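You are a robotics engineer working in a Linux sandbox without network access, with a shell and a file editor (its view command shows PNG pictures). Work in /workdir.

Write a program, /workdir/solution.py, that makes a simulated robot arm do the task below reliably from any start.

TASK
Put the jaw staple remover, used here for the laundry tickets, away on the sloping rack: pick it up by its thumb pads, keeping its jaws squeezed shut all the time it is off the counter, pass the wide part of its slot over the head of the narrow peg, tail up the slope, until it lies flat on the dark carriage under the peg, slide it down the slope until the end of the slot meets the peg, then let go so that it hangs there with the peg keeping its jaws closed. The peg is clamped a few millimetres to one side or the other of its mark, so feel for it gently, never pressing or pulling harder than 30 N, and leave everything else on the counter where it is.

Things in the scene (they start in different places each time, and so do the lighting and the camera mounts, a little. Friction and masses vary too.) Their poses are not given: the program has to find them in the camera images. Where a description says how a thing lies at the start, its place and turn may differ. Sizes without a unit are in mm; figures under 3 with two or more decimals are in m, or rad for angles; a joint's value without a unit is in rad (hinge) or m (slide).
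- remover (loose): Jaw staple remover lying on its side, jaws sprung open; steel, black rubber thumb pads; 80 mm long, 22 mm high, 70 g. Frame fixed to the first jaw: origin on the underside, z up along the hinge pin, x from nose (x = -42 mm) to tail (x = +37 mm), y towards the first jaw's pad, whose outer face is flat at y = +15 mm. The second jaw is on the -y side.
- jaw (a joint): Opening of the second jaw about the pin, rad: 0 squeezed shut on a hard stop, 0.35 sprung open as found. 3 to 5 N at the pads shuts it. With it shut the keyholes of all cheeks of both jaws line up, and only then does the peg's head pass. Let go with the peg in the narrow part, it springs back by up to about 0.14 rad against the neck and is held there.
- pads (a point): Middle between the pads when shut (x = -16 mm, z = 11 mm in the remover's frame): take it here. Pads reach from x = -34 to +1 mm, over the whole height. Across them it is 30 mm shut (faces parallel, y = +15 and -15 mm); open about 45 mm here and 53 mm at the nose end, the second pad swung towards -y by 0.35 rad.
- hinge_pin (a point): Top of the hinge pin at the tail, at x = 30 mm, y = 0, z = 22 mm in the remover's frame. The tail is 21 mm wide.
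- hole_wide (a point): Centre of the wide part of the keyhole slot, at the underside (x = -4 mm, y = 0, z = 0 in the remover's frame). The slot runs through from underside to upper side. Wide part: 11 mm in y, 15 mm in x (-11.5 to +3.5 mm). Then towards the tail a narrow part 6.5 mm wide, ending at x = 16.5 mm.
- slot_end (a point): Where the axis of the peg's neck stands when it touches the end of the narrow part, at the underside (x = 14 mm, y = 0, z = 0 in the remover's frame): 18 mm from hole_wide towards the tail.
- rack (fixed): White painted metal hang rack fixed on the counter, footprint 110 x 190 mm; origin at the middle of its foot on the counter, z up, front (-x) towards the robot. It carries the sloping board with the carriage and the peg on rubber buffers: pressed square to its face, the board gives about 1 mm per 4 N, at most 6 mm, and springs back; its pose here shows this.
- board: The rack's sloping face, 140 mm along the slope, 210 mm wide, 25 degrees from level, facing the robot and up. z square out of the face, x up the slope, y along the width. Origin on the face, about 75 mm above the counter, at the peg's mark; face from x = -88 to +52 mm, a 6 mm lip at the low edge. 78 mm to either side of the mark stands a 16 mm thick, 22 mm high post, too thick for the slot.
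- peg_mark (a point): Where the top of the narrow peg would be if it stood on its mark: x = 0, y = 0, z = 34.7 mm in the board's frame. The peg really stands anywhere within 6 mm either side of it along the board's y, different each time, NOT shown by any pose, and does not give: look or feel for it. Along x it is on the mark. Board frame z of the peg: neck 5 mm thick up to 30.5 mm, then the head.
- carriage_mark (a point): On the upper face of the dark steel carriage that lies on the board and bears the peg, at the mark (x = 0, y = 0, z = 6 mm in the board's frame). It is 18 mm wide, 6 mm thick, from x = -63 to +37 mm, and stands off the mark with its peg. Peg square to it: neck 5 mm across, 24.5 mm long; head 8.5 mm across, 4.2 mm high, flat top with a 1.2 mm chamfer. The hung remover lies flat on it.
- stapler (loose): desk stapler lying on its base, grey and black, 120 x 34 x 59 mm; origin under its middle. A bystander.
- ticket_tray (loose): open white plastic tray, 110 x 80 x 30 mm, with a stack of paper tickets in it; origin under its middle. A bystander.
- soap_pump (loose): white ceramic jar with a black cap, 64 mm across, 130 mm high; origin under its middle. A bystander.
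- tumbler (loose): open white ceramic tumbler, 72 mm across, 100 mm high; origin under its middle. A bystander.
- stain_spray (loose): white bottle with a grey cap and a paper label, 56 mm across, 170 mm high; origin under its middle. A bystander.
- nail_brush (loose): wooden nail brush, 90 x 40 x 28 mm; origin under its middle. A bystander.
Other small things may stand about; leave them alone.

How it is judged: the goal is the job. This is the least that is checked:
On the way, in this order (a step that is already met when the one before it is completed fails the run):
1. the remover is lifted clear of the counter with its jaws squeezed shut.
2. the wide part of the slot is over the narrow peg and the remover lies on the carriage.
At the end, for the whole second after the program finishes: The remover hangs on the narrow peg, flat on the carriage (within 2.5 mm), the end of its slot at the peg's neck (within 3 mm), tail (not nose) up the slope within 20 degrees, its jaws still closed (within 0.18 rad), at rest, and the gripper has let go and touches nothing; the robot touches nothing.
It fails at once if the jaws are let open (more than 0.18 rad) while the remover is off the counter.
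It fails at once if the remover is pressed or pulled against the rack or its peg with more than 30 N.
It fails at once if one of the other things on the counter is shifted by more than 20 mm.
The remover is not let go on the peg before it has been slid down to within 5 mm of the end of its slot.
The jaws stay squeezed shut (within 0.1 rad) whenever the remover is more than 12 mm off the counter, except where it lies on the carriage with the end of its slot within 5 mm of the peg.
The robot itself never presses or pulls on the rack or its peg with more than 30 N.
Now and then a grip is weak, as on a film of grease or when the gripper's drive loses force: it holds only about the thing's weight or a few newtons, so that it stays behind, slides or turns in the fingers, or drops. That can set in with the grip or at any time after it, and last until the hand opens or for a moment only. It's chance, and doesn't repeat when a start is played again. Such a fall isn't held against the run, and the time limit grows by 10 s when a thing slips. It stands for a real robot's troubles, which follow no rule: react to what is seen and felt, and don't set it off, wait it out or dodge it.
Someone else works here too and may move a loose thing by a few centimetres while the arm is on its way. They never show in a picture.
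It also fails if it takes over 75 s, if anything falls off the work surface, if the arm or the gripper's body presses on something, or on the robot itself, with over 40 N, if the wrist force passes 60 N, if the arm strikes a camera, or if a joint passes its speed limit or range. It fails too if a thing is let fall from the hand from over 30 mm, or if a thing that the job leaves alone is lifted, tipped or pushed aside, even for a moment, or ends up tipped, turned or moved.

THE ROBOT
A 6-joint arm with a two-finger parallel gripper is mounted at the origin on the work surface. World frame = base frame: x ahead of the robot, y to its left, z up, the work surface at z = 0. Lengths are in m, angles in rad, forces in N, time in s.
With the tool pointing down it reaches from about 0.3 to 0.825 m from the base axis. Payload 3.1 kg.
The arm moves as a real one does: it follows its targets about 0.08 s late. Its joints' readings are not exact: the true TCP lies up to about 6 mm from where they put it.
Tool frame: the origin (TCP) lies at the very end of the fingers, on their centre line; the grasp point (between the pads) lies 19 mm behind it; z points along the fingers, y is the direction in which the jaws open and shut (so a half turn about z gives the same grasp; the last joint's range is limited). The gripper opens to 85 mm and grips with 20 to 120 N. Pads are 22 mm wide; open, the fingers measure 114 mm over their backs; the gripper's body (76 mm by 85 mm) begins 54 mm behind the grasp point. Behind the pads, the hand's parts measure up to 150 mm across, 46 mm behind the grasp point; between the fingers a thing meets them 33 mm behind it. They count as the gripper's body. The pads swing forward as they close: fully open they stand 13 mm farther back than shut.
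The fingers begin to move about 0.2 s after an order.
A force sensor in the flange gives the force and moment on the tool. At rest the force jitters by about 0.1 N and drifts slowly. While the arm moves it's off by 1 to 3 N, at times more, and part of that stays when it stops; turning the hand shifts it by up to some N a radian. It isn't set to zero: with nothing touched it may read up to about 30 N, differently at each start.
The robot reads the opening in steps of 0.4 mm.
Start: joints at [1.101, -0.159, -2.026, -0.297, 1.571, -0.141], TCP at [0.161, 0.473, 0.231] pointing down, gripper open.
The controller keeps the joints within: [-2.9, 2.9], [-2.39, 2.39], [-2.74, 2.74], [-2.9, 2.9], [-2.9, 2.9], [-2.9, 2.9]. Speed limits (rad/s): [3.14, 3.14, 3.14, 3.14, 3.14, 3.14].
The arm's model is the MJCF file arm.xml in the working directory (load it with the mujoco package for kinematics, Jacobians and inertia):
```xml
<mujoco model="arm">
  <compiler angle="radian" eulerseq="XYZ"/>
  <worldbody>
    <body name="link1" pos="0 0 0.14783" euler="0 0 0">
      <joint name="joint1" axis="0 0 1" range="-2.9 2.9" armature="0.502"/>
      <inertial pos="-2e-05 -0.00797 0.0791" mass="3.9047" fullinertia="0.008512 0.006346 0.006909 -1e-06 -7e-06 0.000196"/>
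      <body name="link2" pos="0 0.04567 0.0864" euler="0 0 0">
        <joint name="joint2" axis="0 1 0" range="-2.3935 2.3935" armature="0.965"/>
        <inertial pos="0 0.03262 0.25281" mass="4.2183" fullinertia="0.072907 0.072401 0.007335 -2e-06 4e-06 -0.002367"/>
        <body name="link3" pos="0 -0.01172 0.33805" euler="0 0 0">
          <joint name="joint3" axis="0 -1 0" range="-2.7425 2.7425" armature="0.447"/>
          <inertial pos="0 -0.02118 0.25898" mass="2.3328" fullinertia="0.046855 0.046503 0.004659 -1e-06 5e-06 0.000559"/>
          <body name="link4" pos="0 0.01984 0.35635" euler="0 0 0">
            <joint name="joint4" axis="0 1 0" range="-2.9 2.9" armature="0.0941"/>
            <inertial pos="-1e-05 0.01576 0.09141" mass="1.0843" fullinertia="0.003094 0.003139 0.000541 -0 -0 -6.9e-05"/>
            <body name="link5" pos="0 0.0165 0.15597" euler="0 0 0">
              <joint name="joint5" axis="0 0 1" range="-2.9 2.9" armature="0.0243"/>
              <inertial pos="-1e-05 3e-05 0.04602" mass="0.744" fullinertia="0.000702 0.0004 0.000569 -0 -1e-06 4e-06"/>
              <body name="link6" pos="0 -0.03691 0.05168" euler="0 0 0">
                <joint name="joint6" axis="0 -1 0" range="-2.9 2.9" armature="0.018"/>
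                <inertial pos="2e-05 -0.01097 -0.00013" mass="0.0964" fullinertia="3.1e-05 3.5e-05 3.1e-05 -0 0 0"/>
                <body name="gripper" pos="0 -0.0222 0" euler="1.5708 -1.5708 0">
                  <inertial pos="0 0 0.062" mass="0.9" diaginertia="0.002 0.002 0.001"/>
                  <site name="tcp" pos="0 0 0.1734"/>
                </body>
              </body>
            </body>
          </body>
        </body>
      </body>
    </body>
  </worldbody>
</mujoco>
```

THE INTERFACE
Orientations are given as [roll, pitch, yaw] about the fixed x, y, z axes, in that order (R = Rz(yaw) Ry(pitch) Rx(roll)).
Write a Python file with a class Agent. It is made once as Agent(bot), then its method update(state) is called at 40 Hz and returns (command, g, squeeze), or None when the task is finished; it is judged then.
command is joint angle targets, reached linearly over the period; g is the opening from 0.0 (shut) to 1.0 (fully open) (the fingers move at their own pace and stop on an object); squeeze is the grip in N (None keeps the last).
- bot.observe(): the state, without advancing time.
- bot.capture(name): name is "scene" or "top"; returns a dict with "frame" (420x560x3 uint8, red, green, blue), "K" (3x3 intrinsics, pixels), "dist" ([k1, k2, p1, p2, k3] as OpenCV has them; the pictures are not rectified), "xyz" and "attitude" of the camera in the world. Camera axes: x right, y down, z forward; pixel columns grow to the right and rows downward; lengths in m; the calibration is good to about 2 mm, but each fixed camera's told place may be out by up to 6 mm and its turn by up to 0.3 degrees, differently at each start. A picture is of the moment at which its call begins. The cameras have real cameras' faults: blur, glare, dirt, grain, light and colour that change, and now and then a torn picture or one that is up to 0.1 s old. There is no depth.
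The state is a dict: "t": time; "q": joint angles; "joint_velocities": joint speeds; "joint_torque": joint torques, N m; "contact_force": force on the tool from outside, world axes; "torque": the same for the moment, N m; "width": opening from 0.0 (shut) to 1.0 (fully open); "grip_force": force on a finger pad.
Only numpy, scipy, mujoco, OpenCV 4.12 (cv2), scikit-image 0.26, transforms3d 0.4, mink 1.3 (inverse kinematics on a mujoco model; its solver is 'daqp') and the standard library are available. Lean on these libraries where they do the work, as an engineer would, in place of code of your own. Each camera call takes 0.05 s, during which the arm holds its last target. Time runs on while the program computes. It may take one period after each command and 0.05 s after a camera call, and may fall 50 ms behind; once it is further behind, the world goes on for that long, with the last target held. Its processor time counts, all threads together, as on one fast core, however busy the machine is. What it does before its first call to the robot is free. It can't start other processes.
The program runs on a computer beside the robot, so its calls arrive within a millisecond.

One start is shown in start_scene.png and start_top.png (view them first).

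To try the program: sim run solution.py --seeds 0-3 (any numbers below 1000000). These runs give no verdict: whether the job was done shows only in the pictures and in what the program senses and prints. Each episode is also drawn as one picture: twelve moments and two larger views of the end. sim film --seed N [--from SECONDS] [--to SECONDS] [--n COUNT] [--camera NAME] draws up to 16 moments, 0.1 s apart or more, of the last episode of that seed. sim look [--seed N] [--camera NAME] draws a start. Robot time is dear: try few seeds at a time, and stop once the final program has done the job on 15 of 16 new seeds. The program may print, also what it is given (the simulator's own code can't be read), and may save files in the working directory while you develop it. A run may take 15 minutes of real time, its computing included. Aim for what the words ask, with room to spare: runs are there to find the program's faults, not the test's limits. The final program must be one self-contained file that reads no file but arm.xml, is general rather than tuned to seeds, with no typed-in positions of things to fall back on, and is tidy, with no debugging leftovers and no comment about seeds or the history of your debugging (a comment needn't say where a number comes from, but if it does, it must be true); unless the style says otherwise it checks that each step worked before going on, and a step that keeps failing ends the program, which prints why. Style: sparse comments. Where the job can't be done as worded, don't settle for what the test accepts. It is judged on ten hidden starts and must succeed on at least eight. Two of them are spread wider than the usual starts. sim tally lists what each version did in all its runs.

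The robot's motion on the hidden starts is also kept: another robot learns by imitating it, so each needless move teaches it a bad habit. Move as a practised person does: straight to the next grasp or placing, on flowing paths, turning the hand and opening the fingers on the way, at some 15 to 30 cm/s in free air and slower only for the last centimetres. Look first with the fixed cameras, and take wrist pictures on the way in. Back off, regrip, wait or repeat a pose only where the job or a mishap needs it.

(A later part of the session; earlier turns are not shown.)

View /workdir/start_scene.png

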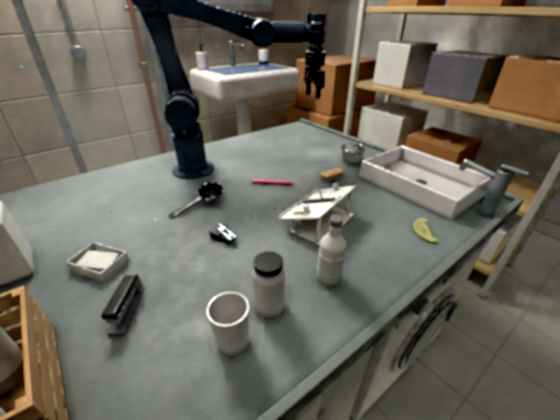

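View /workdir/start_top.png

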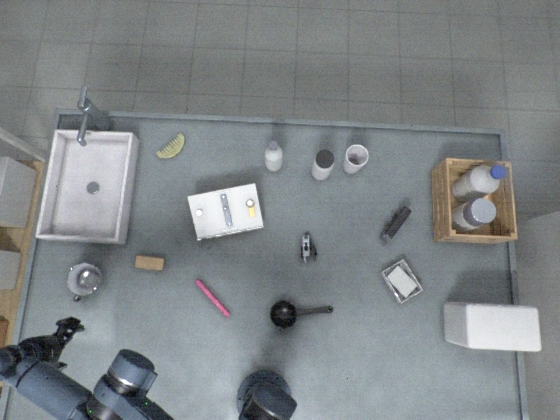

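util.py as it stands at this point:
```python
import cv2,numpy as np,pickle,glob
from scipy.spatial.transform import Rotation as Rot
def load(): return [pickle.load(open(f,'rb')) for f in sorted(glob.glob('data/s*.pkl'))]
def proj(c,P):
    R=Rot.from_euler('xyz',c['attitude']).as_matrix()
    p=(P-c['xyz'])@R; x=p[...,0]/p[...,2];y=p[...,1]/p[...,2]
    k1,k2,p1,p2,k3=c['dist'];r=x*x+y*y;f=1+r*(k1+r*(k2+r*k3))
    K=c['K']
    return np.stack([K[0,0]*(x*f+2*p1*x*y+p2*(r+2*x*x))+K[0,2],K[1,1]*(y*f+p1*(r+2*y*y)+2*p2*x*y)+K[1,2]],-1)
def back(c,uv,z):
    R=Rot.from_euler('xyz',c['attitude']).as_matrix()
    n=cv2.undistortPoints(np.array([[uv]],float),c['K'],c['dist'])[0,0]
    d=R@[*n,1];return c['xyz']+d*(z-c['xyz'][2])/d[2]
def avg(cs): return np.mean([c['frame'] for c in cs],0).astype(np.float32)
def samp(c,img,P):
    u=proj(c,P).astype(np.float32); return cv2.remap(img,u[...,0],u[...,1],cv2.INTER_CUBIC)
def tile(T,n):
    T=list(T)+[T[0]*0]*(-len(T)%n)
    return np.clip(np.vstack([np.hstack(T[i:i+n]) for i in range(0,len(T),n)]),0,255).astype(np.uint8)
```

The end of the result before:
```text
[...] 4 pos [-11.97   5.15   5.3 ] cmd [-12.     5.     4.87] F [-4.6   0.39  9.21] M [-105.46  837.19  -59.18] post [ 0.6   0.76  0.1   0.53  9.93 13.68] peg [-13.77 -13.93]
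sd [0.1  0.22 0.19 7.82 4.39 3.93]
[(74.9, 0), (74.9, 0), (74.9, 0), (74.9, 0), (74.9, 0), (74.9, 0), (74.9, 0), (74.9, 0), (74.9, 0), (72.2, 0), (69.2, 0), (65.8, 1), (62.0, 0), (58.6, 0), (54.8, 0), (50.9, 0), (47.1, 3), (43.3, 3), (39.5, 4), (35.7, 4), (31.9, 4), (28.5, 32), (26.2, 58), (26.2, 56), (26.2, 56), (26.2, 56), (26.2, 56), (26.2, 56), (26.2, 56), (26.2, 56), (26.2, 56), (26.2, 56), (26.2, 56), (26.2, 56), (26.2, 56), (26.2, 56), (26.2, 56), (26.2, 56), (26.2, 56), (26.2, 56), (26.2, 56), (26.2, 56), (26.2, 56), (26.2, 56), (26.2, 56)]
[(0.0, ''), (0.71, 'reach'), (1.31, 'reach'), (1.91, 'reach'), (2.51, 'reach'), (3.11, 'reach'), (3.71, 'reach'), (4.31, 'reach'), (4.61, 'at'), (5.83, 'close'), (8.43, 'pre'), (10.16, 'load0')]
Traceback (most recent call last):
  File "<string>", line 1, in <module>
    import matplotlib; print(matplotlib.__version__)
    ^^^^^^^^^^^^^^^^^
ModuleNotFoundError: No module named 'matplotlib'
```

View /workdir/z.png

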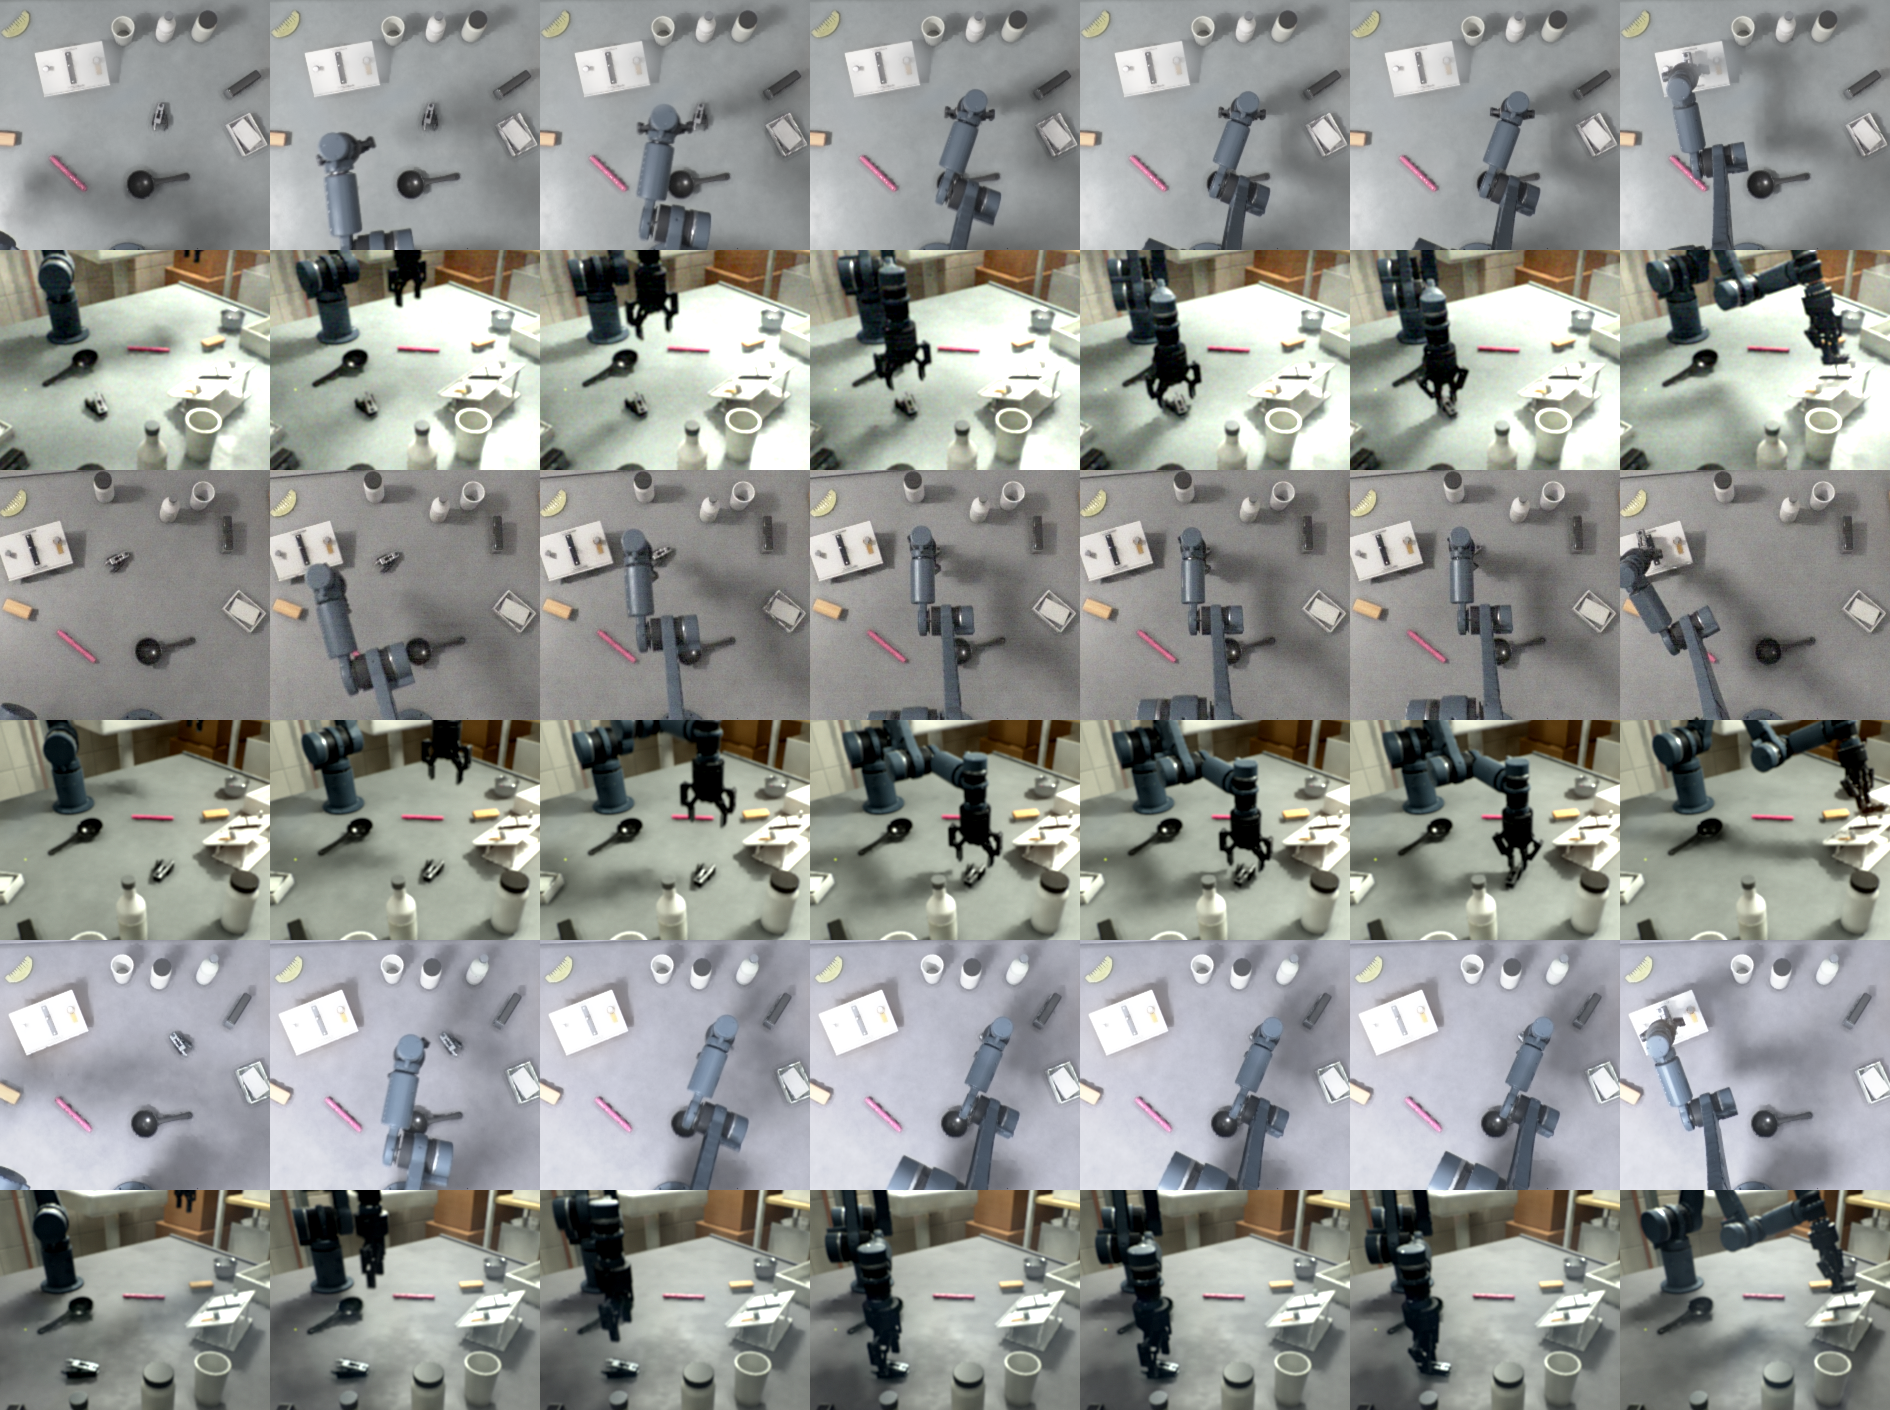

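```bash
cd /workdir; cat > a2.py <<'E'
from util import *
np.set_printoptions(precision=2,suppress=True,linewidth=200)
fs=sorted(glob.glob('data/e*.pkl'))[-3:]
for f,js in zip(fs,[(0,2),(),(0,3)]):
    d=pickle.load(open(f,'rb'));L=d['log'];B=d['info']['B'];peg=d['info']['peg']
    def sel(t): return [l for l in L if l[0]==t]
    def W(ls): return np.array([np.r_[l[1]['contact_force']@B,l[1]['torque']@B*1e3] for l in ls])
    print(f,'q',sel('at')[-1][4],sel('pre')[-1][4],sel('pre')[-1][1]['q'])
    print('close F',[ (l[1]['contact_force']-sel('at')[-1][1]['contact_force']).round(1) for l in sel('close')[::8]])
    for j in js:
        b=W(sel(f'base{j}')[-10:]).mean(0);print(j);tq=np.mean([l[1]['joint_torque'] for l in sel(f'base{j}')[-5:]],0)
        for l in (sel(f'base{j}')[-6:]+sel(f'down{j}')+sel(f'load{j}')+sel(f'up{j}')[:10])[::2]:
            print(l[0],(l[2][:3]-peg)@B*1e3,(l[3][0]-peg)@B*1e3,(W([l])[0]-b)[:3],(W([l])[0]-b)[3:].round(),l[1]['joint_torque']-tq)
E
python a2.py; sim film --seed 1 --from 13 --to 21 --n 4
```

```text
data/e1799222418034737311.pkl q [-0.39  0.29 -2.4  -1.12  1.57 -0.31] [ 0.15  0.41 -2.18 -1.46  1.58 -0.01] [ 0.15  0.41 -2.18 -1.46  1.58 -0.01]
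close F [array([ 0.4, -0.2, -0. ]), array([-0.1, -0.2,  0.2]), array([ 0.3, -0.1,  0.2]), array([-3.4,  0.9, 13.9]), array([-3. ,  1. , 12.9]), array([-3. ,  0.9, 13.1])]
0
base0 [-12.   0.  15.] [-12.07   0.71  15.06] [-0.26  0.19  0.07] [10.  5.  0.] [ 0.45  0.05 -0.02  0.01  0.04 -0.  ]
base0 [-12.   0.  15.] [-12.07   0.68  15.05] [ 0.12 -0.13 -0.23] [-1.  0. -7.] [ 0.15  0.   -0.01 -0.02  0.   -0.  ]
base0 [-12.   0.  15.] [-12.05   0.7   15.06] [ 0.23  0.15 -0.12] [ 7. -1.  1.] [-0.14 -0.01  0.    0.   -0.01 -0.  ]
down0 [-12.     0.    14.62] [-12.04   0.7   15.07] [ 0.02  0.15 -0.18] [-2. -5.  0.] [-0.44 -0.01 -0.01  0.01 -0.06  0.  ]
down0 [-12.     0.    13.87] [-12.02   0.57  15.03] [-0.38 -0.05  0.33] [ 4. 11.  8.] [-0.72  1.07  0.16 -0.51  0.2  -0.  ]
down0 [-12.     0.    13.12] [-11.83   0.55  14.66] [-0.11  0.11  0.09] [ 6.  5. -1.] [-1.01  0.6  -0.2   0.1   0.2   0.  ]
down0 [-12.     0.    12.37] [-11.95   0.55  13.87] [ 0.23  0.03 -0.24] [1. 1. 1.] [-1.27  0.15 -0.06  0.01  0.22 -0.01]
down0 [-12.     0.    11.62] [-12.06   0.54  13.02] [ 0.35  0.03 -0.58] [-1.  7. -3.] [-1.57  0.    0.01 -0.02  0.23 -0.  ]
down0 [-12.     0.    10.87] [-12.07   0.54  12.24] [ 0.11  0.22 -0.37] [-4. -3. -1.] [-1.84 -0.05 -0.07  0.    0.25 -0.  ]
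down0 [-12.     0.    10.12] [-12.09   0.52  11.48] [ 0.01  0.23 -0.22] [16. -2. -2.] [-2.13 -0.05 -0.09 -0.01  0.27 -0.01]
down0 [-12.     0.     9.37] [-12.06   0.52  10.74] [-0.13 -0.16 -0.26] [-8. 17.  6.] [-2.37 -0.11 -0.14 -0.    0.28 -0.  ]
down0 [-12.     0.     8.62] [-12.09   0.52   9.97] [ 0.1  -0.25  0.21] [ 8. -0. -4.] [-2.64 -0.12 -0.16  0.    0.3  -0.  ]
down0 [-12.     0.     7.87] [-12.06   0.5    9.23] [-0.28 -0.36 -0.03] [-10.  13.   2.] [-2.91 -0.16 -0.19 -0.01  0.31 -0.  ]
down0 [-12.     0.     7.12] [-12.05   0.53   8.5 ] [-0.52 -0.22  0.16] [-4. 11. -0.] [-3.17 -0.19 -0.21 -0.01  0.34 -0.  ]
down0 [-12.     0.     6.37] [-12.08   0.49   7.73] [ 0.11 -0.03 -0.11] [-13.  11.  -1.] [-3.43 -0.23 -0.25 -0.    0.35 -0.02]
down0 [-12.     0.     5.62] [-12.05   0.5    7.  ] [ 0.02 -0.59  0.06] [-3. -2.  1.] [-3.69 -0.26 -0.26  0.    0.36  0.01]
down0 [-12.     0.     4.87] [-12.05   0.47   6.24] [-0.07 -0.07 -0.03] [-3. 10. -9.] [-3.94 -0.31 -0.3  -0.01  0.38  0.01]
down0 [-12.     0.     4.12] [-12.03   0.45   5.51] [ 0.44 -0.17 -0.33] [ -1. -13.   4.] [-3.04 -0.33 -0.3   0.    0.39 -0.  ]
down0 [-12.     0.     3.37] [-12.02   0.16   4.72] [ 0.72  0.04 -0.4 ] [-18. -24. -11.] [-2.61 -0.38 -0.35 -0.01  0.41  0.01]
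down0 [-12.     0.     2.62] [-11.99   0.03   3.99] [ 0.1   0.37 -0.3 ] [-0. -5. -6.] [-2.72 -0.41 -0.38 -0.    0.43 -0.  ]
down0 [-12.     0.     1.87] [-11.98  -0.04   3.23] [-0.04  0.25  0.14] [6. 6. 5.] [-2.74 -0.44 -0.4   0.    0.45  0.  ]
down0 [-12.     0.     1.12] [-11.98  -0.12   2.48] [ 0.01 -0.2  -0.66] [-14.   4.   2.] [-2.72 -0.49 -0.43 -0.    0.45 -0.  ]
down0 [-12.     0.     0.37] [-11.99  -0.1    1.72] [ 0.14 -0.26 -0.95] [-10.  -1.  -7.] [-2.76 -0.52 -0.45 -0.01  0.46 -0.01]
down0 [-12.     0.    -0.38] [-11.98  -0.15   0.97] [ 0.31 -0.21 -0.29] [-2.  6.  1.] [-2.71 -0.55 -0.49 -0.    0.48  0.  ]
down0 [-12.     0.    -1.13] [-11.97  -0.15   0.23] [ 0.42 -0.75 -0.4 ] [-16.   1.  -3.] [-2.66 -0.6  -0.51 -0.01  0.49 -0.01]
down0 [-12.     0.    -1.88] [-11.97  -0.15  -0.52] [ 0.19 -0.5  -0.41] [-23.   3.  -4.] [-2.61 -0.62 -0.53 -0.    0.51 -0.  ]
down0 [-12.     0.    -2.63] [-11.98  -0.17  -1.28] [-0.2  -0.38 -0.23] [-15.   1.   0.] [-2.53 -0.66 -0.55  0.01  0.52  0.01]
down0 [-12.     0.    -3.38] [-11.97  -0.16  -2.02] [-0.13 -0.29 -0.27] [-17.   6.   2.] [-2.46 -0.69 -0.58 -0.    0.53  0.01]
down0 [-12.     0.    -4.13] [-12.01  -0.17  -2.81] [ 0.56 -0.48  0.06] [-16.  -9.  -6.] [-2.39 -0.73 -0.61  0.    0.55 -0.01]
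down0 [-12.     0.    -4.88] [-11.96  -0.15  -3.51] [-0.15 -0.59  0.21] [ -8. -10.  -4.] [-2.31 -0.78 -0.62 -0.    0.56 -0.  ]
down0 [-12.     0.    -5.63] [-11.98  -0.18  -4.29] [ 0.35 -0.27 -0.02] [-8. -2. -1.] [-2.24 -0.81 -0.66 -0.    0.57 -0.01]
down0 [-12.     0.    -6.38] [-11.99  -0.18  -5.03] [-0.12 -0.34  0.1 ] [-24.   6.   3.] [-2.16 -0.84 -0.68 -0.    0.58 -0.01]
down0 [-12.     0.    -7.13] [-11.96  -0.19  -5.77] [-0.28  0.    0.05] [-11.   4.   2.] [-2.09 -0.88 -0.71 -0.    0.58 -0.  ]
load0 [-12.     0.    -7.13] [-11.97  -0.2   -6.53] [0.34 0.16 0.12] [ 8. -9.  2.] [-1.99 -1.3  -0.82  0.01  0.6   0.  ]
load0 [-12.     0.    -7.13] [-12.14  -0.22  -7.13] [ 0.38  0.41 -0.47] [  4. -11.  -3.] [-1.93 -1.78 -0.53 -0.12  0.6  -0.  ]
load0 [-12.     0.    -7.13] [-12.13  -0.17  -7.24] [ 0.87  0.45 -0.21] [  3. -16.  -2.] [-1.85 -1.27 -0.67 -0.04  0.62  0.  ]
load0 [-12.     0.    -7.13] [-11.99  -0.19  -7.17] [ 0.67  0.01 -0.05] [ -9. -23.  -3.] [-1.78 -1.16 -0.85  0.03  0.63  0.01]
load0 [-12.     0.    -7.13] [-11.96  -0.18  -7.14] [ 0.52 -0.25 -0.34] [ -7. -21.  -6.] [-1.7  -1.35 -0.82  0.03  0.64 -0.  ]
load0 [-12.     0.    -7.13] [-11.97  -0.19  -7.16] [ 0.54 -0.12 -0.37] [ -3. -18.  -6.] [-1.62 -1.44 -0.84  0.05  0.65  0.  ]
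load0 [-12.     0.    -7.13] [-11.95  -0.21  -7.13] [ 0.42  0.06 -0.66] [ -8. -20.  -8.] [-1.56 -1.5  -0.87  0.04  0.68 -0.  ]
load0 [-12.     0.    -7.13] [-11.96  -0.16  -7.14] [ 0.58  0.17 -0.15] [  2. -18.  -7.] [-1.48 -1.54 -0.89  0.05  0.68 -0.01]
load0 [-12.     0.    -7.13] [-11.95  -0.19  -7.13] [ 0.33 -0.15 -0.37] [  3. -12.   3.] [-1.4  -1.58 -0.92  0.07  0.67 -0.  ]
load0 [-12.     0.    -7.13] [-11.97  -0.17  -7.15] [ 0.63  0.09 -0.36] [  3. -13.  -5.] [-1.33 -1.63 -0.95  0.09  0.7  -0.  ]
up0 [-12.    0.   -5.6] [-11.93  -0.21  -7.13] [ 0.61  0.11 -0.13] [ -5. -11.  -9.] [-1.11 -4.2  -1.54  0.29  0.74 -0.  ]
up0 [-12.     0.    -4.07] [-11.96  -0.18  -7.14] [ 0.59 -0.1  -0.2 ] [  7. -12. -10.] [ -1.07 -20.43  -5.43   2.1    0.75   0.  ]
up0 [-12.     0.    -2.55] [-11.85  -0.23  -6.82] [-0.76 -0.44 -1.03] [-17.  54. -12.] [ -1.04 -25.38 -10.11   4.79   0.77  -0.01]
up0 [-12.     0.    -1.02] [-10.22  -0.21  -4.78] [ 0.07 -0.03 -0.65] [15. 72. -5.] [ -0.99 -22.49 -15.27   5.72   0.77  -0.02]
up0 [-12.    0.    0.5] [-10.23  -0.15  -3.32] [-0.2   0.04 -1.36] [11. 99. -3.] [ -0.96 -23.63 -13.63   5.33   0.78  -0.03]
2
base2 [ 4.  5. 15.] [ 3.81  3.87 14.69] [-0.07 -0.16 -0.05] [-10.   1.   1.] [ 0.08  0.28 -0.22  0.01  0.    0.01]
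base2 [ 4.  5. 15.] [ 3.72  4.19 14.66] [ 0.05 -0.17 -0.29] [-4.  1. -0.] [-0.02  0.1  -0.08  0.    0.    0.  ]
base2 [ 4.  5. 15.] [ 3.72  4.43 14.68] [ 0.16 -0.21 -0.1 ] [-11.  -7.  -3.] [ 0.01 -0.1   0.08  0.01  0.   -0.01]
down2 [ 4.    5.   14.62] [ 3.65  4.65 14.67] [-0.12 -0.38 -0.  ] [-9.  8. -3.] [ 0.02 -0.28  0.23 -0.01  0.   -0.01]
down2 [ 4.    5.   13.87] [ 3.66  4.76 14.69] [-0.16 -0.12 -0.33] [-14.   3.  -6.] [ 0.02  4.36  1.33 -0.46 -0.   -0.  ]
down2 [ 4.    5.   13.12] [ 3.63  4.9  14.68] [-0.31 -0.59 -0.32] [-15.   1.   3.] [ 0.02 12.4   3.34 -1.66 -0.01 -0.02]
down2 [ 4.    5.   12.37] [ 3.65  4.96 14.7 ] [-0.15 -0.23 -0.23] [-3. -3. -7.] [ 0.02 20.54  5.59 -3.22 -0.01 -0.01]
down2 [ 4.    5.   11.62] [ 3.62  5.   14.57] [ 0.13 -0.4   0.13] [-12. -31.   1.] [-0.04 23.13  8.13 -5.06 -0.   -0.02]
down2 [ 4.    5.   10.87] [ 2.78  5.07 13.46] [ 0.04 -0.17 -0.  ] [-3.  3.  4.] [-0.01 21.95 10.94 -5.64 -0.01 -0.02]
down2 [ 4.    5.   10.12] [ 2.22  5.09 12.25] [-0.51 -0.1  -0.06] [-5. 32. -5.] [ 0.04 21.46 12.06 -5.81 -0.03 -0.03]
down2 [4.   5.   9.37] [ 2.53  5.11 11.45] [ 0.2  -0.19  0.39] [  1. -13.  -3.] [ 0.   21.56 11.18 -5.66 -0.05 -0.02]
down2 [4.   5.   8.62] [ 2.94  5.08 10.66] [-0.02 -0.17  0.17] [  6. -21.   5.] [ 0.03 21.59 10.88 -5.62 -0.07 -0.02]
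down2 [4.   5.   7.87] [3.18 5.08 9.77] [0.08 0.35 0.31] [16.  1.  0.] [ 0.01 21.44 10.94 -5.66 -0.09 -0.02]
down2 [4.   5.   7.12] [3.37 5.11 8.92] [-1.28  0.2   1.92] [ -6. 178.  -3.] [ 0.   21.75 11.12 -5.54 -0.12 -0.04]
down2 [4.   5.   6.37] [3.64 5.11 8.25] [-2.05  0.48  4.88] [ -8. 417. -14.] [-0.01 22.39 11.04 -5.26 -0.12 -0.04]
load2 [4. 5. 6.] [3.89 5.13 7.59] [-3.63  0.45  6.87] [-29. 667.  -9.] [-0.04 22.96 11.08 -5.05 -0.15 -0.05]
load2 [4. 5. 6.] [4.02 5.15 6.95] [-3.31  0.4   8.56] [-23. 780. -17.] [-0.08 22.58 10.98 -4.88 -0.16 -0.04]
load2 [4. 5. 6.] [4.05 5.16 6.7 ] [-3.81  0.18  9.09] [-28. 898. -31.] [-0.07 23.21 11.12 -4.82 -0.15 -0.03]
load2 [4. 5. 6.] [4.06 5.18 6.7 ] [-3.93  0.29  9.07] [-40. 864. -14.] [-0.07 23.4  11.07 -4.8  -0.14 -0.04]
load2 [4. 5. 6.] [4.04 5.22 6.76] [-3.99 -0.31  8.59] [-82. 819. -21.] [-0.06 23.47 10.95 -4.77 -0.1  -0.04]
load2 [4. 5. 6.] [4.   5.3  6.79] [-3.95 -1.26  8.61] [-310.  846.  -11.] [-0.08 23.46 11.02 -4.78  0.34 -0.04]
load2 [4. 5. 6.] [4.   5.25 6.76] [-3.97 -0.78  8.49] [-205.  821.  -11.] [-0.07 23.44 10.98 -4.78  0.32 -0.03]
load2 [4. 5. 6.] [4.02 5.27 6.78] [-4.08 -0.61  8.43] [-163.  841.  -24.] [-0.07 23.43 10.99 -4.78  0.34 -0.04]
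load2 [4. 5. 6.] [3.99 5.3  6.76] [-4.11 -0.79  8.61] [-195.  858.  -14.] [-0.07 23.43 10.98 -4.78  0.33 -0.04]
load2 [4. 5. 6.] [4.   5.27 6.76] [-4.08 -0.86  8.7 ] [-214.  823.  -10.] [-0.07 23.42 10.98 -4.79  0.34 -0.04]
up2 [4.   5.   6.75] [4.01 5.26 6.77] [-3.9  -0.89  8.37] [-187.  824.  -11.] [-0.07 23.42 10.98 -4.78  0.33 -0.05]
up2 [4.   5.   8.25] [4.   5.26 6.77] [-4.13 -0.81  8.4 ] [-196.  832.  -15.] [-0.07 13.89  9.02 -3.87  0.34 -0.06]
up2 [4.   5.   9.75] [4.   5.28 6.78] [-3.65 -0.76  8.12] [-196.  810.  -15.] [-0.08  2.31  5.45 -1.77  0.33 -0.05]
up2 [ 4.    5.   11.25] [4.44 5.32 7.5 ] [-2.57  0.14  3.19] [-58. 522.  -9.] [-0.1  -0.08  1.96  0.65  0.33 -0.05]
up2 [ 4.    5.   12.75] [5.36 5.35 9.  ] [-0.6   0.45  0.3 ] [14. 32.  1.] [-0.97  0.59 -2.51  0.14  0.86 -0.05]
data/e1799222420006129863.pkl q [-0.07  0.45 -2.13 -1.01  1.57 -2.22] [ 0.41  0.48 -2.04 -1.37  1.45 -2.87] [ 0.41  0.48 -2.04 -1.37  1.45 -2.87]
close F [array([-0.2, -0.1,  0.1]), array([0. , 0.2, 0.6]), array([-1.2,  0.4,  4.9]), array([ 1.8, -0.2,  7.5]), array([1.2, 0.1, 8. ]), array([ 1.6, -0.1,  8.3])]
data/e1799222426403918731.pkl q [-0.47  0.39 -2.24 -1.05  1.57 -1.22] [ 0.28  0.4  -2.21 -1.47  1.6  -0.06] [ 0.29  0.4  -2.21 -1.47  1.6  -0.06]
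close F [array([-0. , -0. , -0.1]), array([-0.1, -0. ,  0.5]), array([-0.4,  0.7,  3.4]), array([-3.9, -0.3, 12.2]), array([-3.8, -0.2, 12.1]), array([-3.9, -0.1, 12.1])]
0
base0 [-12.  -0.  15.] [-12.3    1.27  14.93] [ 0.29  0.17 -0.08] [-8. -5.  3.] [-0.65  0.   -0.18  0.01  0.05  0.01]
base0 [-12.  -0.  15.] [-12.26   1.28  14.95] [-0.08  0.11  0.13] [ 4. -2.  7.] [ 0.03  0.   -0.06  0.01  0.02  0.  ]
base0 [-12.  -0.  15.] [-12.26   0.99  14.94] [-0.35 -0.11 -0.1 ] [-13.   2.  -2.] [ 0.37 -0.01  0.05  0.   -0.02  0.  ]
down0 [-12.    -0.    14.62] [-12.22   0.7   14.94] [-0.3   0.26 -0.14] [-5.  7. -4.] [ 0.37 -0.01  0.17 -0.   -0.04  0.  ]
down0 [-12.    -0.    13.87] [-12.07   0.54  14.93] [-0.34  0.02 -0.07] [-1. 21.  0.] [ 0.26  0.85 -0.76 -0.52 -0.06 -0.  ]
down0 [-12.    -0.    13.12] [-11.61   0.38  14.7 ] [ 0.23 -0.17 -0.12] [-8. -8.  8.] [ 0.33  0.79 -1.46  0.18 -0.1   0.  ]
down0 [-12.    -0.    12.37] [-11.65   0.25  13.95] [-0.14 -0.72  0.01] [-12.   4.   2.] [ 0.35  0.25 -1.19  0.05 -0.15  0.01]
down0 [-12.    -0.    11.62] [-11.81   0.18  13.08] [ 0.27 -0.65  0.35] [-11.  -0. -13.] [ 0.35  0.02 -1.04 -0.   -0.17 -0.01]
down0 [-12.    -0.    10.87] [-11.87   0.02  12.27] [ 0.36 -0.45  0.54] [-22.  -6.  -3.] [ 0.25 -0.01 -1.13  0.02  0.08  0.01]
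down0 [-12.    -0.    10.12] [-11.92  -0.08  11.5 ] [0.43 0.02 0.23] [-8.  7.  1.] [ 0.3  -0.03 -1.19  0.02  0.06 -0.  ]
down0 [-12.    -0.     9.37] [-11.94  -0.05  10.73] [ 0.27  0.49 -0.2 ] [6. 5. 5.] [ 0.36 -0.05 -1.19  0.03  0.06 -0.01]
down0 [-12.    -0.     8.62] [-11.92  -0.12   9.99] [ 0.05 -0.16  0.16] [-12.   3.   3.] [ 0.44 -0.1  -1.23  0.02  0.09 -0.01]
down0 [-12.    -0.     7.87] [-11.94  -0.11   9.24] [ 0.15  0.32 -0.05] [-8.  3. -1.] [ 0.53 -0.12 -1.25  0.02  0.09 -0.01]
down0 [-12.    -0.     7.12] [-11.96  -0.15   8.48] [ 0.1  -0.3  -0.47] [-9.  8. -7.] [ 0.62 -0.16 -1.29  0.02  0.1   0.  ]
down0 [-12.    -0.     6.37] [-11.96  -0.16   7.73] [ 0.07 -0.24  0.5 ] [-10.   7. -12.] [ 0.74 -0.19 -1.31  0.04  0.12  0.  ]
down0 [-12.    -0.     5.62] [-11.87  -0.16   7.12] [-0.62  0.05  2.8 ] [  7. 251. -10.] [ 0.86  0.44 -1.21  0.31  0.13 -0.02]
down0 [-12.    -0.     4.87] [-11.76  -0.16   6.53] [-1.98  0.41  5.05] [  2. 440. -23.] [ 0.98  0.9  -1.04  0.53  0.13 -0.02]
load0 [-12.   -0.    4.5] [-11.65  -0.14   5.95] [-3.08  0.05  7.3 ] [  1. 625. -38.] [ 1.07  1.44 -1.02  0.77  0.15 -0.03]
load0 [-12.   -0.    4.5] [-11.59  -0.13   5.4 ] [-3.24  0.89  8.48] [ 53. 737. -25.] [ 1.07  1.04 -1.01  0.97  0.15 -0.02]
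load0 [-12.   -0.    4.5] [-11.61  -0.1    5.16] [-4.07  0.65  9.38] [ 18. 828. -38.] [ 1.05  1.57 -0.85  0.99  0.14 -0.02]
load0 [-12.   -0.    4.5] [-11.57  -0.11   5.15] [-4.26  0.76  9.5 ] [ 67. 850. -34.] [ 1.04  1.78 -0.8   0.99  0.16 -0.02]
load0 [-12.   -0.    4.5] [-11.54  -0.12   5.16] [-4.1   0.79  9.35] [ 45. 793. -41.] [ 1.03  1.78 -0.77  1.05  0.15 -0.03]
load0 [-12.   -0.    4.5] [-11.48  -0.15   5.21] [-4.1   0.57  9.26] [ 16. 768. -34.] [ 1.03  1.71 -0.78  1.09  0.15 -0.02]
load0 [-12.   -0.    4.5] [-11.51  -0.14   5.2 ] [-4.01  0.67  9.3 ] [ 34. 761. -50.] [ 1.04  1.7  -0.79  1.08  0.14 -0.02]
load0 [-12.   -0.    4.5] [-11.47  -0.15   5.22] [-4.09  0.71  9.02] [ 37. 768. -35.] [ 1.03  1.69 -0.78  1.08  0.16 -0.02]
load0 [-12.   -0.    4.5] [-11.46  -0.13   5.24] [-4.14  0.71  9.08] [ 23. 770. -42.] [ 1.04  1.68 -0.8   1.07  0.15 -0.02]
load0 [-12.   -0.    4.5] [-11.48  -0.12   5.22] [-4.15  0.86  9.49] [ 21. 760. -24.] [ 1.03  1.69 -0.79  1.07  0.16 -0.02]
up0 [-12.    -0.     5.25] [-11.46  -0.14   5.23] [-4.07  0.44  9.07] [ 31. 758. -41.] [ 1.04  1.69 -0.78  1.08  0.15 -0.03]
up0 [-12.    -0.     6.75] [-11.51  -0.12   5.19] [-4.18  0.83  9.08] [ 31. 765. -40.] [ 0.93 -8.39 -2.82  2.05  0.15 -0.03]
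up0 [-12.    -0.     8.25] [-11.49  -0.13   5.23] [-3.8   0.77  8.17] [ 36. 712. -31.] [  0.75 -19.31  -6.53   4.31   0.17  -0.05]
up0 [-12.    -0.     9.75] [-10.81  -0.29   6.18] [-1.69 -0.1   3.96] [-11. 346. -23.] [  0.6  -21.19 -10.15   6.07   0.18  -0.09]
up0 [-12.    -0.    11.25] [-10.04  -0.43   7.55] [ 0.53 -0.07 -0.12] [-17.  23.   0.] [  0.47 -20.94 -14.95   5.74   0.28  -0.11]
3
base3 [-12.  -5.  15.] [-12.04  -5.65  14.95] [-0.14 -0.07  0.17] [ 8.  2. -1.] [-0.51 -0.08 -0.03 -0.01 -0.02 -0.01]
base3 [-12.  -5.  15.] [-12.02  -5.7   14.95] [ 0.09  0.24 -0.13] [-7. -2.  4.] [-0.16 -0.02  0.    0.01  0.   -0.01]
base3 [-12.  -5.  15.] [-12.01  -5.66  14.97] [-0.01  0.17 -0.07] [16.  4. -7.] [ 0.17  0.02  0.   -0.01 -0.   -0.  ]
down3 [-12.    -5.    14.63] [-11.98  -5.71  14.99] [ 0.08  0.1  -0.16] [ 9. -1. -1.] [ 0.49  0.06  0.01  0.    0.01 -0.02]
down3 [-12.    -5.    13.88] [-11.94  -5.68  15.03] [-0.01  0.22  0.11] [9. 4. 1.] [ 0.9   5.26  0.98 -0.08  0.02  0.01]
down3 [-12.    -5.    13.13] [-11.65  -5.74  15.28] [0.05 0.12 0.19] [-6.  2.  3.] [ 1.32 14.02  2.9  -0.05  0.02  0.02]
down3 [-12.    -5.    12.38] [-11.26  -5.7   15.63] [-0.41 -0.05 -0.04] [ 6.  6. -6.] [ 1.75 20.77  5.08  0.02  0.01  0.02]
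down3 [-12.    -5.    11.63] [-11.15  -5.7   15.48] [0.06 0.17 0.22] [  5. -37.  11.] [ 2.16 21.28  7.5   0.34  0.02  0.03]
down3 [-12.    -5.    10.88] [-12.01  -5.7   14.23] [ 0.09 -0.23 -0.13] [10.  6. -1.] [ 2.62 20.08 10.26 -0.03  0.03  0.06]
down3 [-12.    -5.    10.13] [-12.86  -5.7   12.88] [0.37 0.07 0.27] [  6. -11.   1.] [ 3.08 20.05 13.37  0.02  0.03  0.06]
down3 [-12.    -5.     9.38] [-13.6   -5.67  11.49] [-0.52 -0.17  0.78] [10.  7.  4.] [ 3.56 19.54 13.99 -0.17  0.    0.08]
down3 [-12.    -5.     8.63] [-13.53  -5.74  10.46] [ 0.24 -0.5   0.5 ] [  1.  -4. -10.] [ 4.02 19.71 13.51 -0.07 -0.01  0.13]
down3 [-12.    -5.     7.88] [-13.12  -5.76   9.66] [-0.07 -0.26  0.43] [-2. -6. -9.] [ 4.53 19.83 13.1   0.01 -0.01  0.15]
down3 [-12.    -5.     7.13] [-12.91  -5.81   8.77] [-0.1   0.45  0.75] [  4. -13.  -1.] [ 5.04 19.72 13.12 -0.01 -0.02  0.19]
down3 [-12.    -5.     6.38] [-12.71  -5.88   7.9 ] [0.03 0.74 0.43] [ 6. -9. 10.] [ 5.58 19.64 13.13 -0.03 -0.03  0.23]
down3 [-12.    -5.     5.63] [-12.57  -5.92   7.07] [0.08 0.25 0.73] [-21.   3.   2.] [ 6.12 19.62 13.1   0.02 -0.05  0.28]
down3 [-12.    -5.     4.88] [-12.32  -6.07   6.38] [-0.1  -0.54  1.88] [-132.   59.  -11.] [ 6.69 19.98 12.99  0.22 -0.07  0.32]
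down3 [-12.    -5.     4.13] [-12.04  -6.35   5.74] [-1.03 -0.58  2.01] [-172.   69.  -13.] [ 7.35 20.31 12.76  0.41 -0.06  0.37]
down3 [-12.    -5.     3.38] [-12.02  -6.76   4.81] [-0.09 -0.11 -0.38] [-54. -20. -16.] [ 8.18 19.56 12.73  0.03 -0.07  0.43]
down3 [-12.    -5.     2.63] [-12.25  -7.03   3.81] [-0.1  -0.07  0.29] [-14.   1.   2.] [ 7.29 19.24 13.2  -0.07 -0.1   0.48]
down3 [-12.    -5.     1.88] [-12.2   -6.91   3.07] [ 0.3  -0.01  0.16] [-12.  -5.   2.] [ 7.29 19.39 12.99 -0.01 -0.09  0.53]
down3 [-12.    -5.     1.13] [-12.1   -6.8    2.39] [-0.02 -1.03  0.66] [-222.   40.  -19.] [ 7.29 19.63 12.96  0.09 -0.13  0.59]
down3 [-12.    -5.     0.37] [-12.05  -6.93   1.63] [ 0.37 -0.12  0.21] [-21. -15. -10.] [ 7.29 19.39 12.82  0.02 -0.12  0.66]
down3 [-12.    -5.    -0.38] [-12.06  -6.85   0.85] [-0.08 -0.05  0.29] [-51.   2.   1.] [ 7.3  19.26 12.94 -0.02 -0.15  0.73]
down3 [-12.    -5.    -1.13] [-12.03  -6.72   0.13] [-0.54 -0.4   0.49] [-138.   15.  -16.] [ 7.28 19.42 12.85  0.07 -0.16  0.81]
down3 [-12.    -5.    -1.88] [-11.96  -6.69  -0.59] [0.28 0.46 0.18] [21. -6.  0.] [ 7.29 19.28 12.76  0.01 -0.18  0.88]
down3 [-12.    -5.    -2.63] [-12.    -6.4   -1.35] [0.26 0.13 1.1 ] [-106.   12.    5.] [ 7.18 19.17 12.87  0.1  -0.21  0.96]
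down3 [-12.    -5.    -3.38] [-11.79  -6.09  -1.89] [-0.46  0.14  3.  ] [-136.  127.   -5.] [ 7.29 19.92 12.66  0.37 -0.22  1.04]
down3 [-12.    -5.    -4.13] [-11.62  -5.98  -2.43] [-1.04 -0.48  4.89] [-174.  297.  -21.] [ 7.28 20.41 12.7   0.61 -0.25  1.13]
load3 [-12.   -5.   -4.5] [-11.53  -5.98  -3.05] [-2.56  0.16  6.73] [-144.  474.  -21.] [ 7.29 20.82 12.88  0.82 -0.26  1.23]
load3 [-12.   -5.   -4.5] [-11.53  -5.96  -3.66] [-3.54 -0.29  7.98] [-183.  537.  -30.] [ 7.28 20.38 12.73  1.01 -0.28  1.28]
load3 [-12.   -5.   -4.5] [-11.47  -5.97  -3.84] [-3.92 -0.44  8.8 ] [-169.  642.  -25.] [ 7.27 20.97 12.93  1.05 -0.28  1.29]
load3 [-12.   -5.   -4.5] [-11.45  -5.97  -3.89] [-3.94 -0.62  8.73] [-185.  660.  -25.] [ 7.29 21.15 12.98  1.05 -0.27  1.29]
load3 [-12.   -5.   -4.5] [-11.45  -5.97  -3.87] [-4.1  -0.34  8.87] [-190.  663.  -31.] [ 7.29 21.17 12.99  1.04 -0.27  1.28]
load3 [-12.   -5.   -4.5] [-11.46  -5.95  -3.88] [-4.05 -0.43  9.03] [-193.  668.  -28.] [ 7.29 21.1  12.99  1.03 -0.27  1.28]
load3 [-12.   -5.   -4.5] [-11.47  -5.96  -3.91] [-4.11 -0.52  8.83] [-198.  659.  -29.] [ 7.29 21.07 12.99  1.05 -0.28  1.28]
load3 [-12.   -5.   -4.5] [-11.44  -5.96  -3.88] [-3.9  -0.61  9.11] [-190.  666.  -28.] [ 7.29 21.08 12.97  1.04 -0.28  1.28]
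load3 [-12.   -5.   -4.5] [-11.44  -5.97  -3.88] [-4.12 -0.61  8.64] [-189.  659.  -26.] [ 7.29 21.08 12.97  1.04 -0.27  1.29]
load3 [-12.   -5.   -4.5] [-11.45  -5.96  -3.88] [-4.   -0.16  8.88] [-199.  660.  -24.] [ 7.29 21.07 12.98  1.04 -0.28  1.28]
up3 [-12.    -5.    -3.75] [-11.43  -5.96  -3.87] [-4.35 -0.59  8.73] [-192.  672.  -40.] [ 7.27 21.07 12.97  1.03 -0.28  1.29]
up3 [-12.    -5.    -2.25] [-11.44  -5.99  -3.88] [-4.1  -0.54  8.83] [-179.  663.  -33.] [ 7.16 11.05 10.83  1.97 -0.27  1.28]
up3 [-12.    -5.    -0.75] [-11.46  -5.97  -3.88] [-3.64 -0.47  8.39] [-183.  627.  -29.] [ 6.98 -0.08  6.93  4.12 -0.26  1.27]
up3 [-12.    -5.     0.75] [-10.8   -5.89  -2.96] [-2.09 -0.02  3.14] [-45. 307.  -1.] [ 6.81 -2.01  3.11  6.16 -0.25  1.22]
up3 [-12.    -5.     2.25] [-9.84 -5.9  -1.48] [0.12 0.05 0.08] [ 6. 20.  2.] [ 7.   -1.49 -1.99  5.76 -0.25  1.25]
picture: /workdir/pics/part_0_1.png
```

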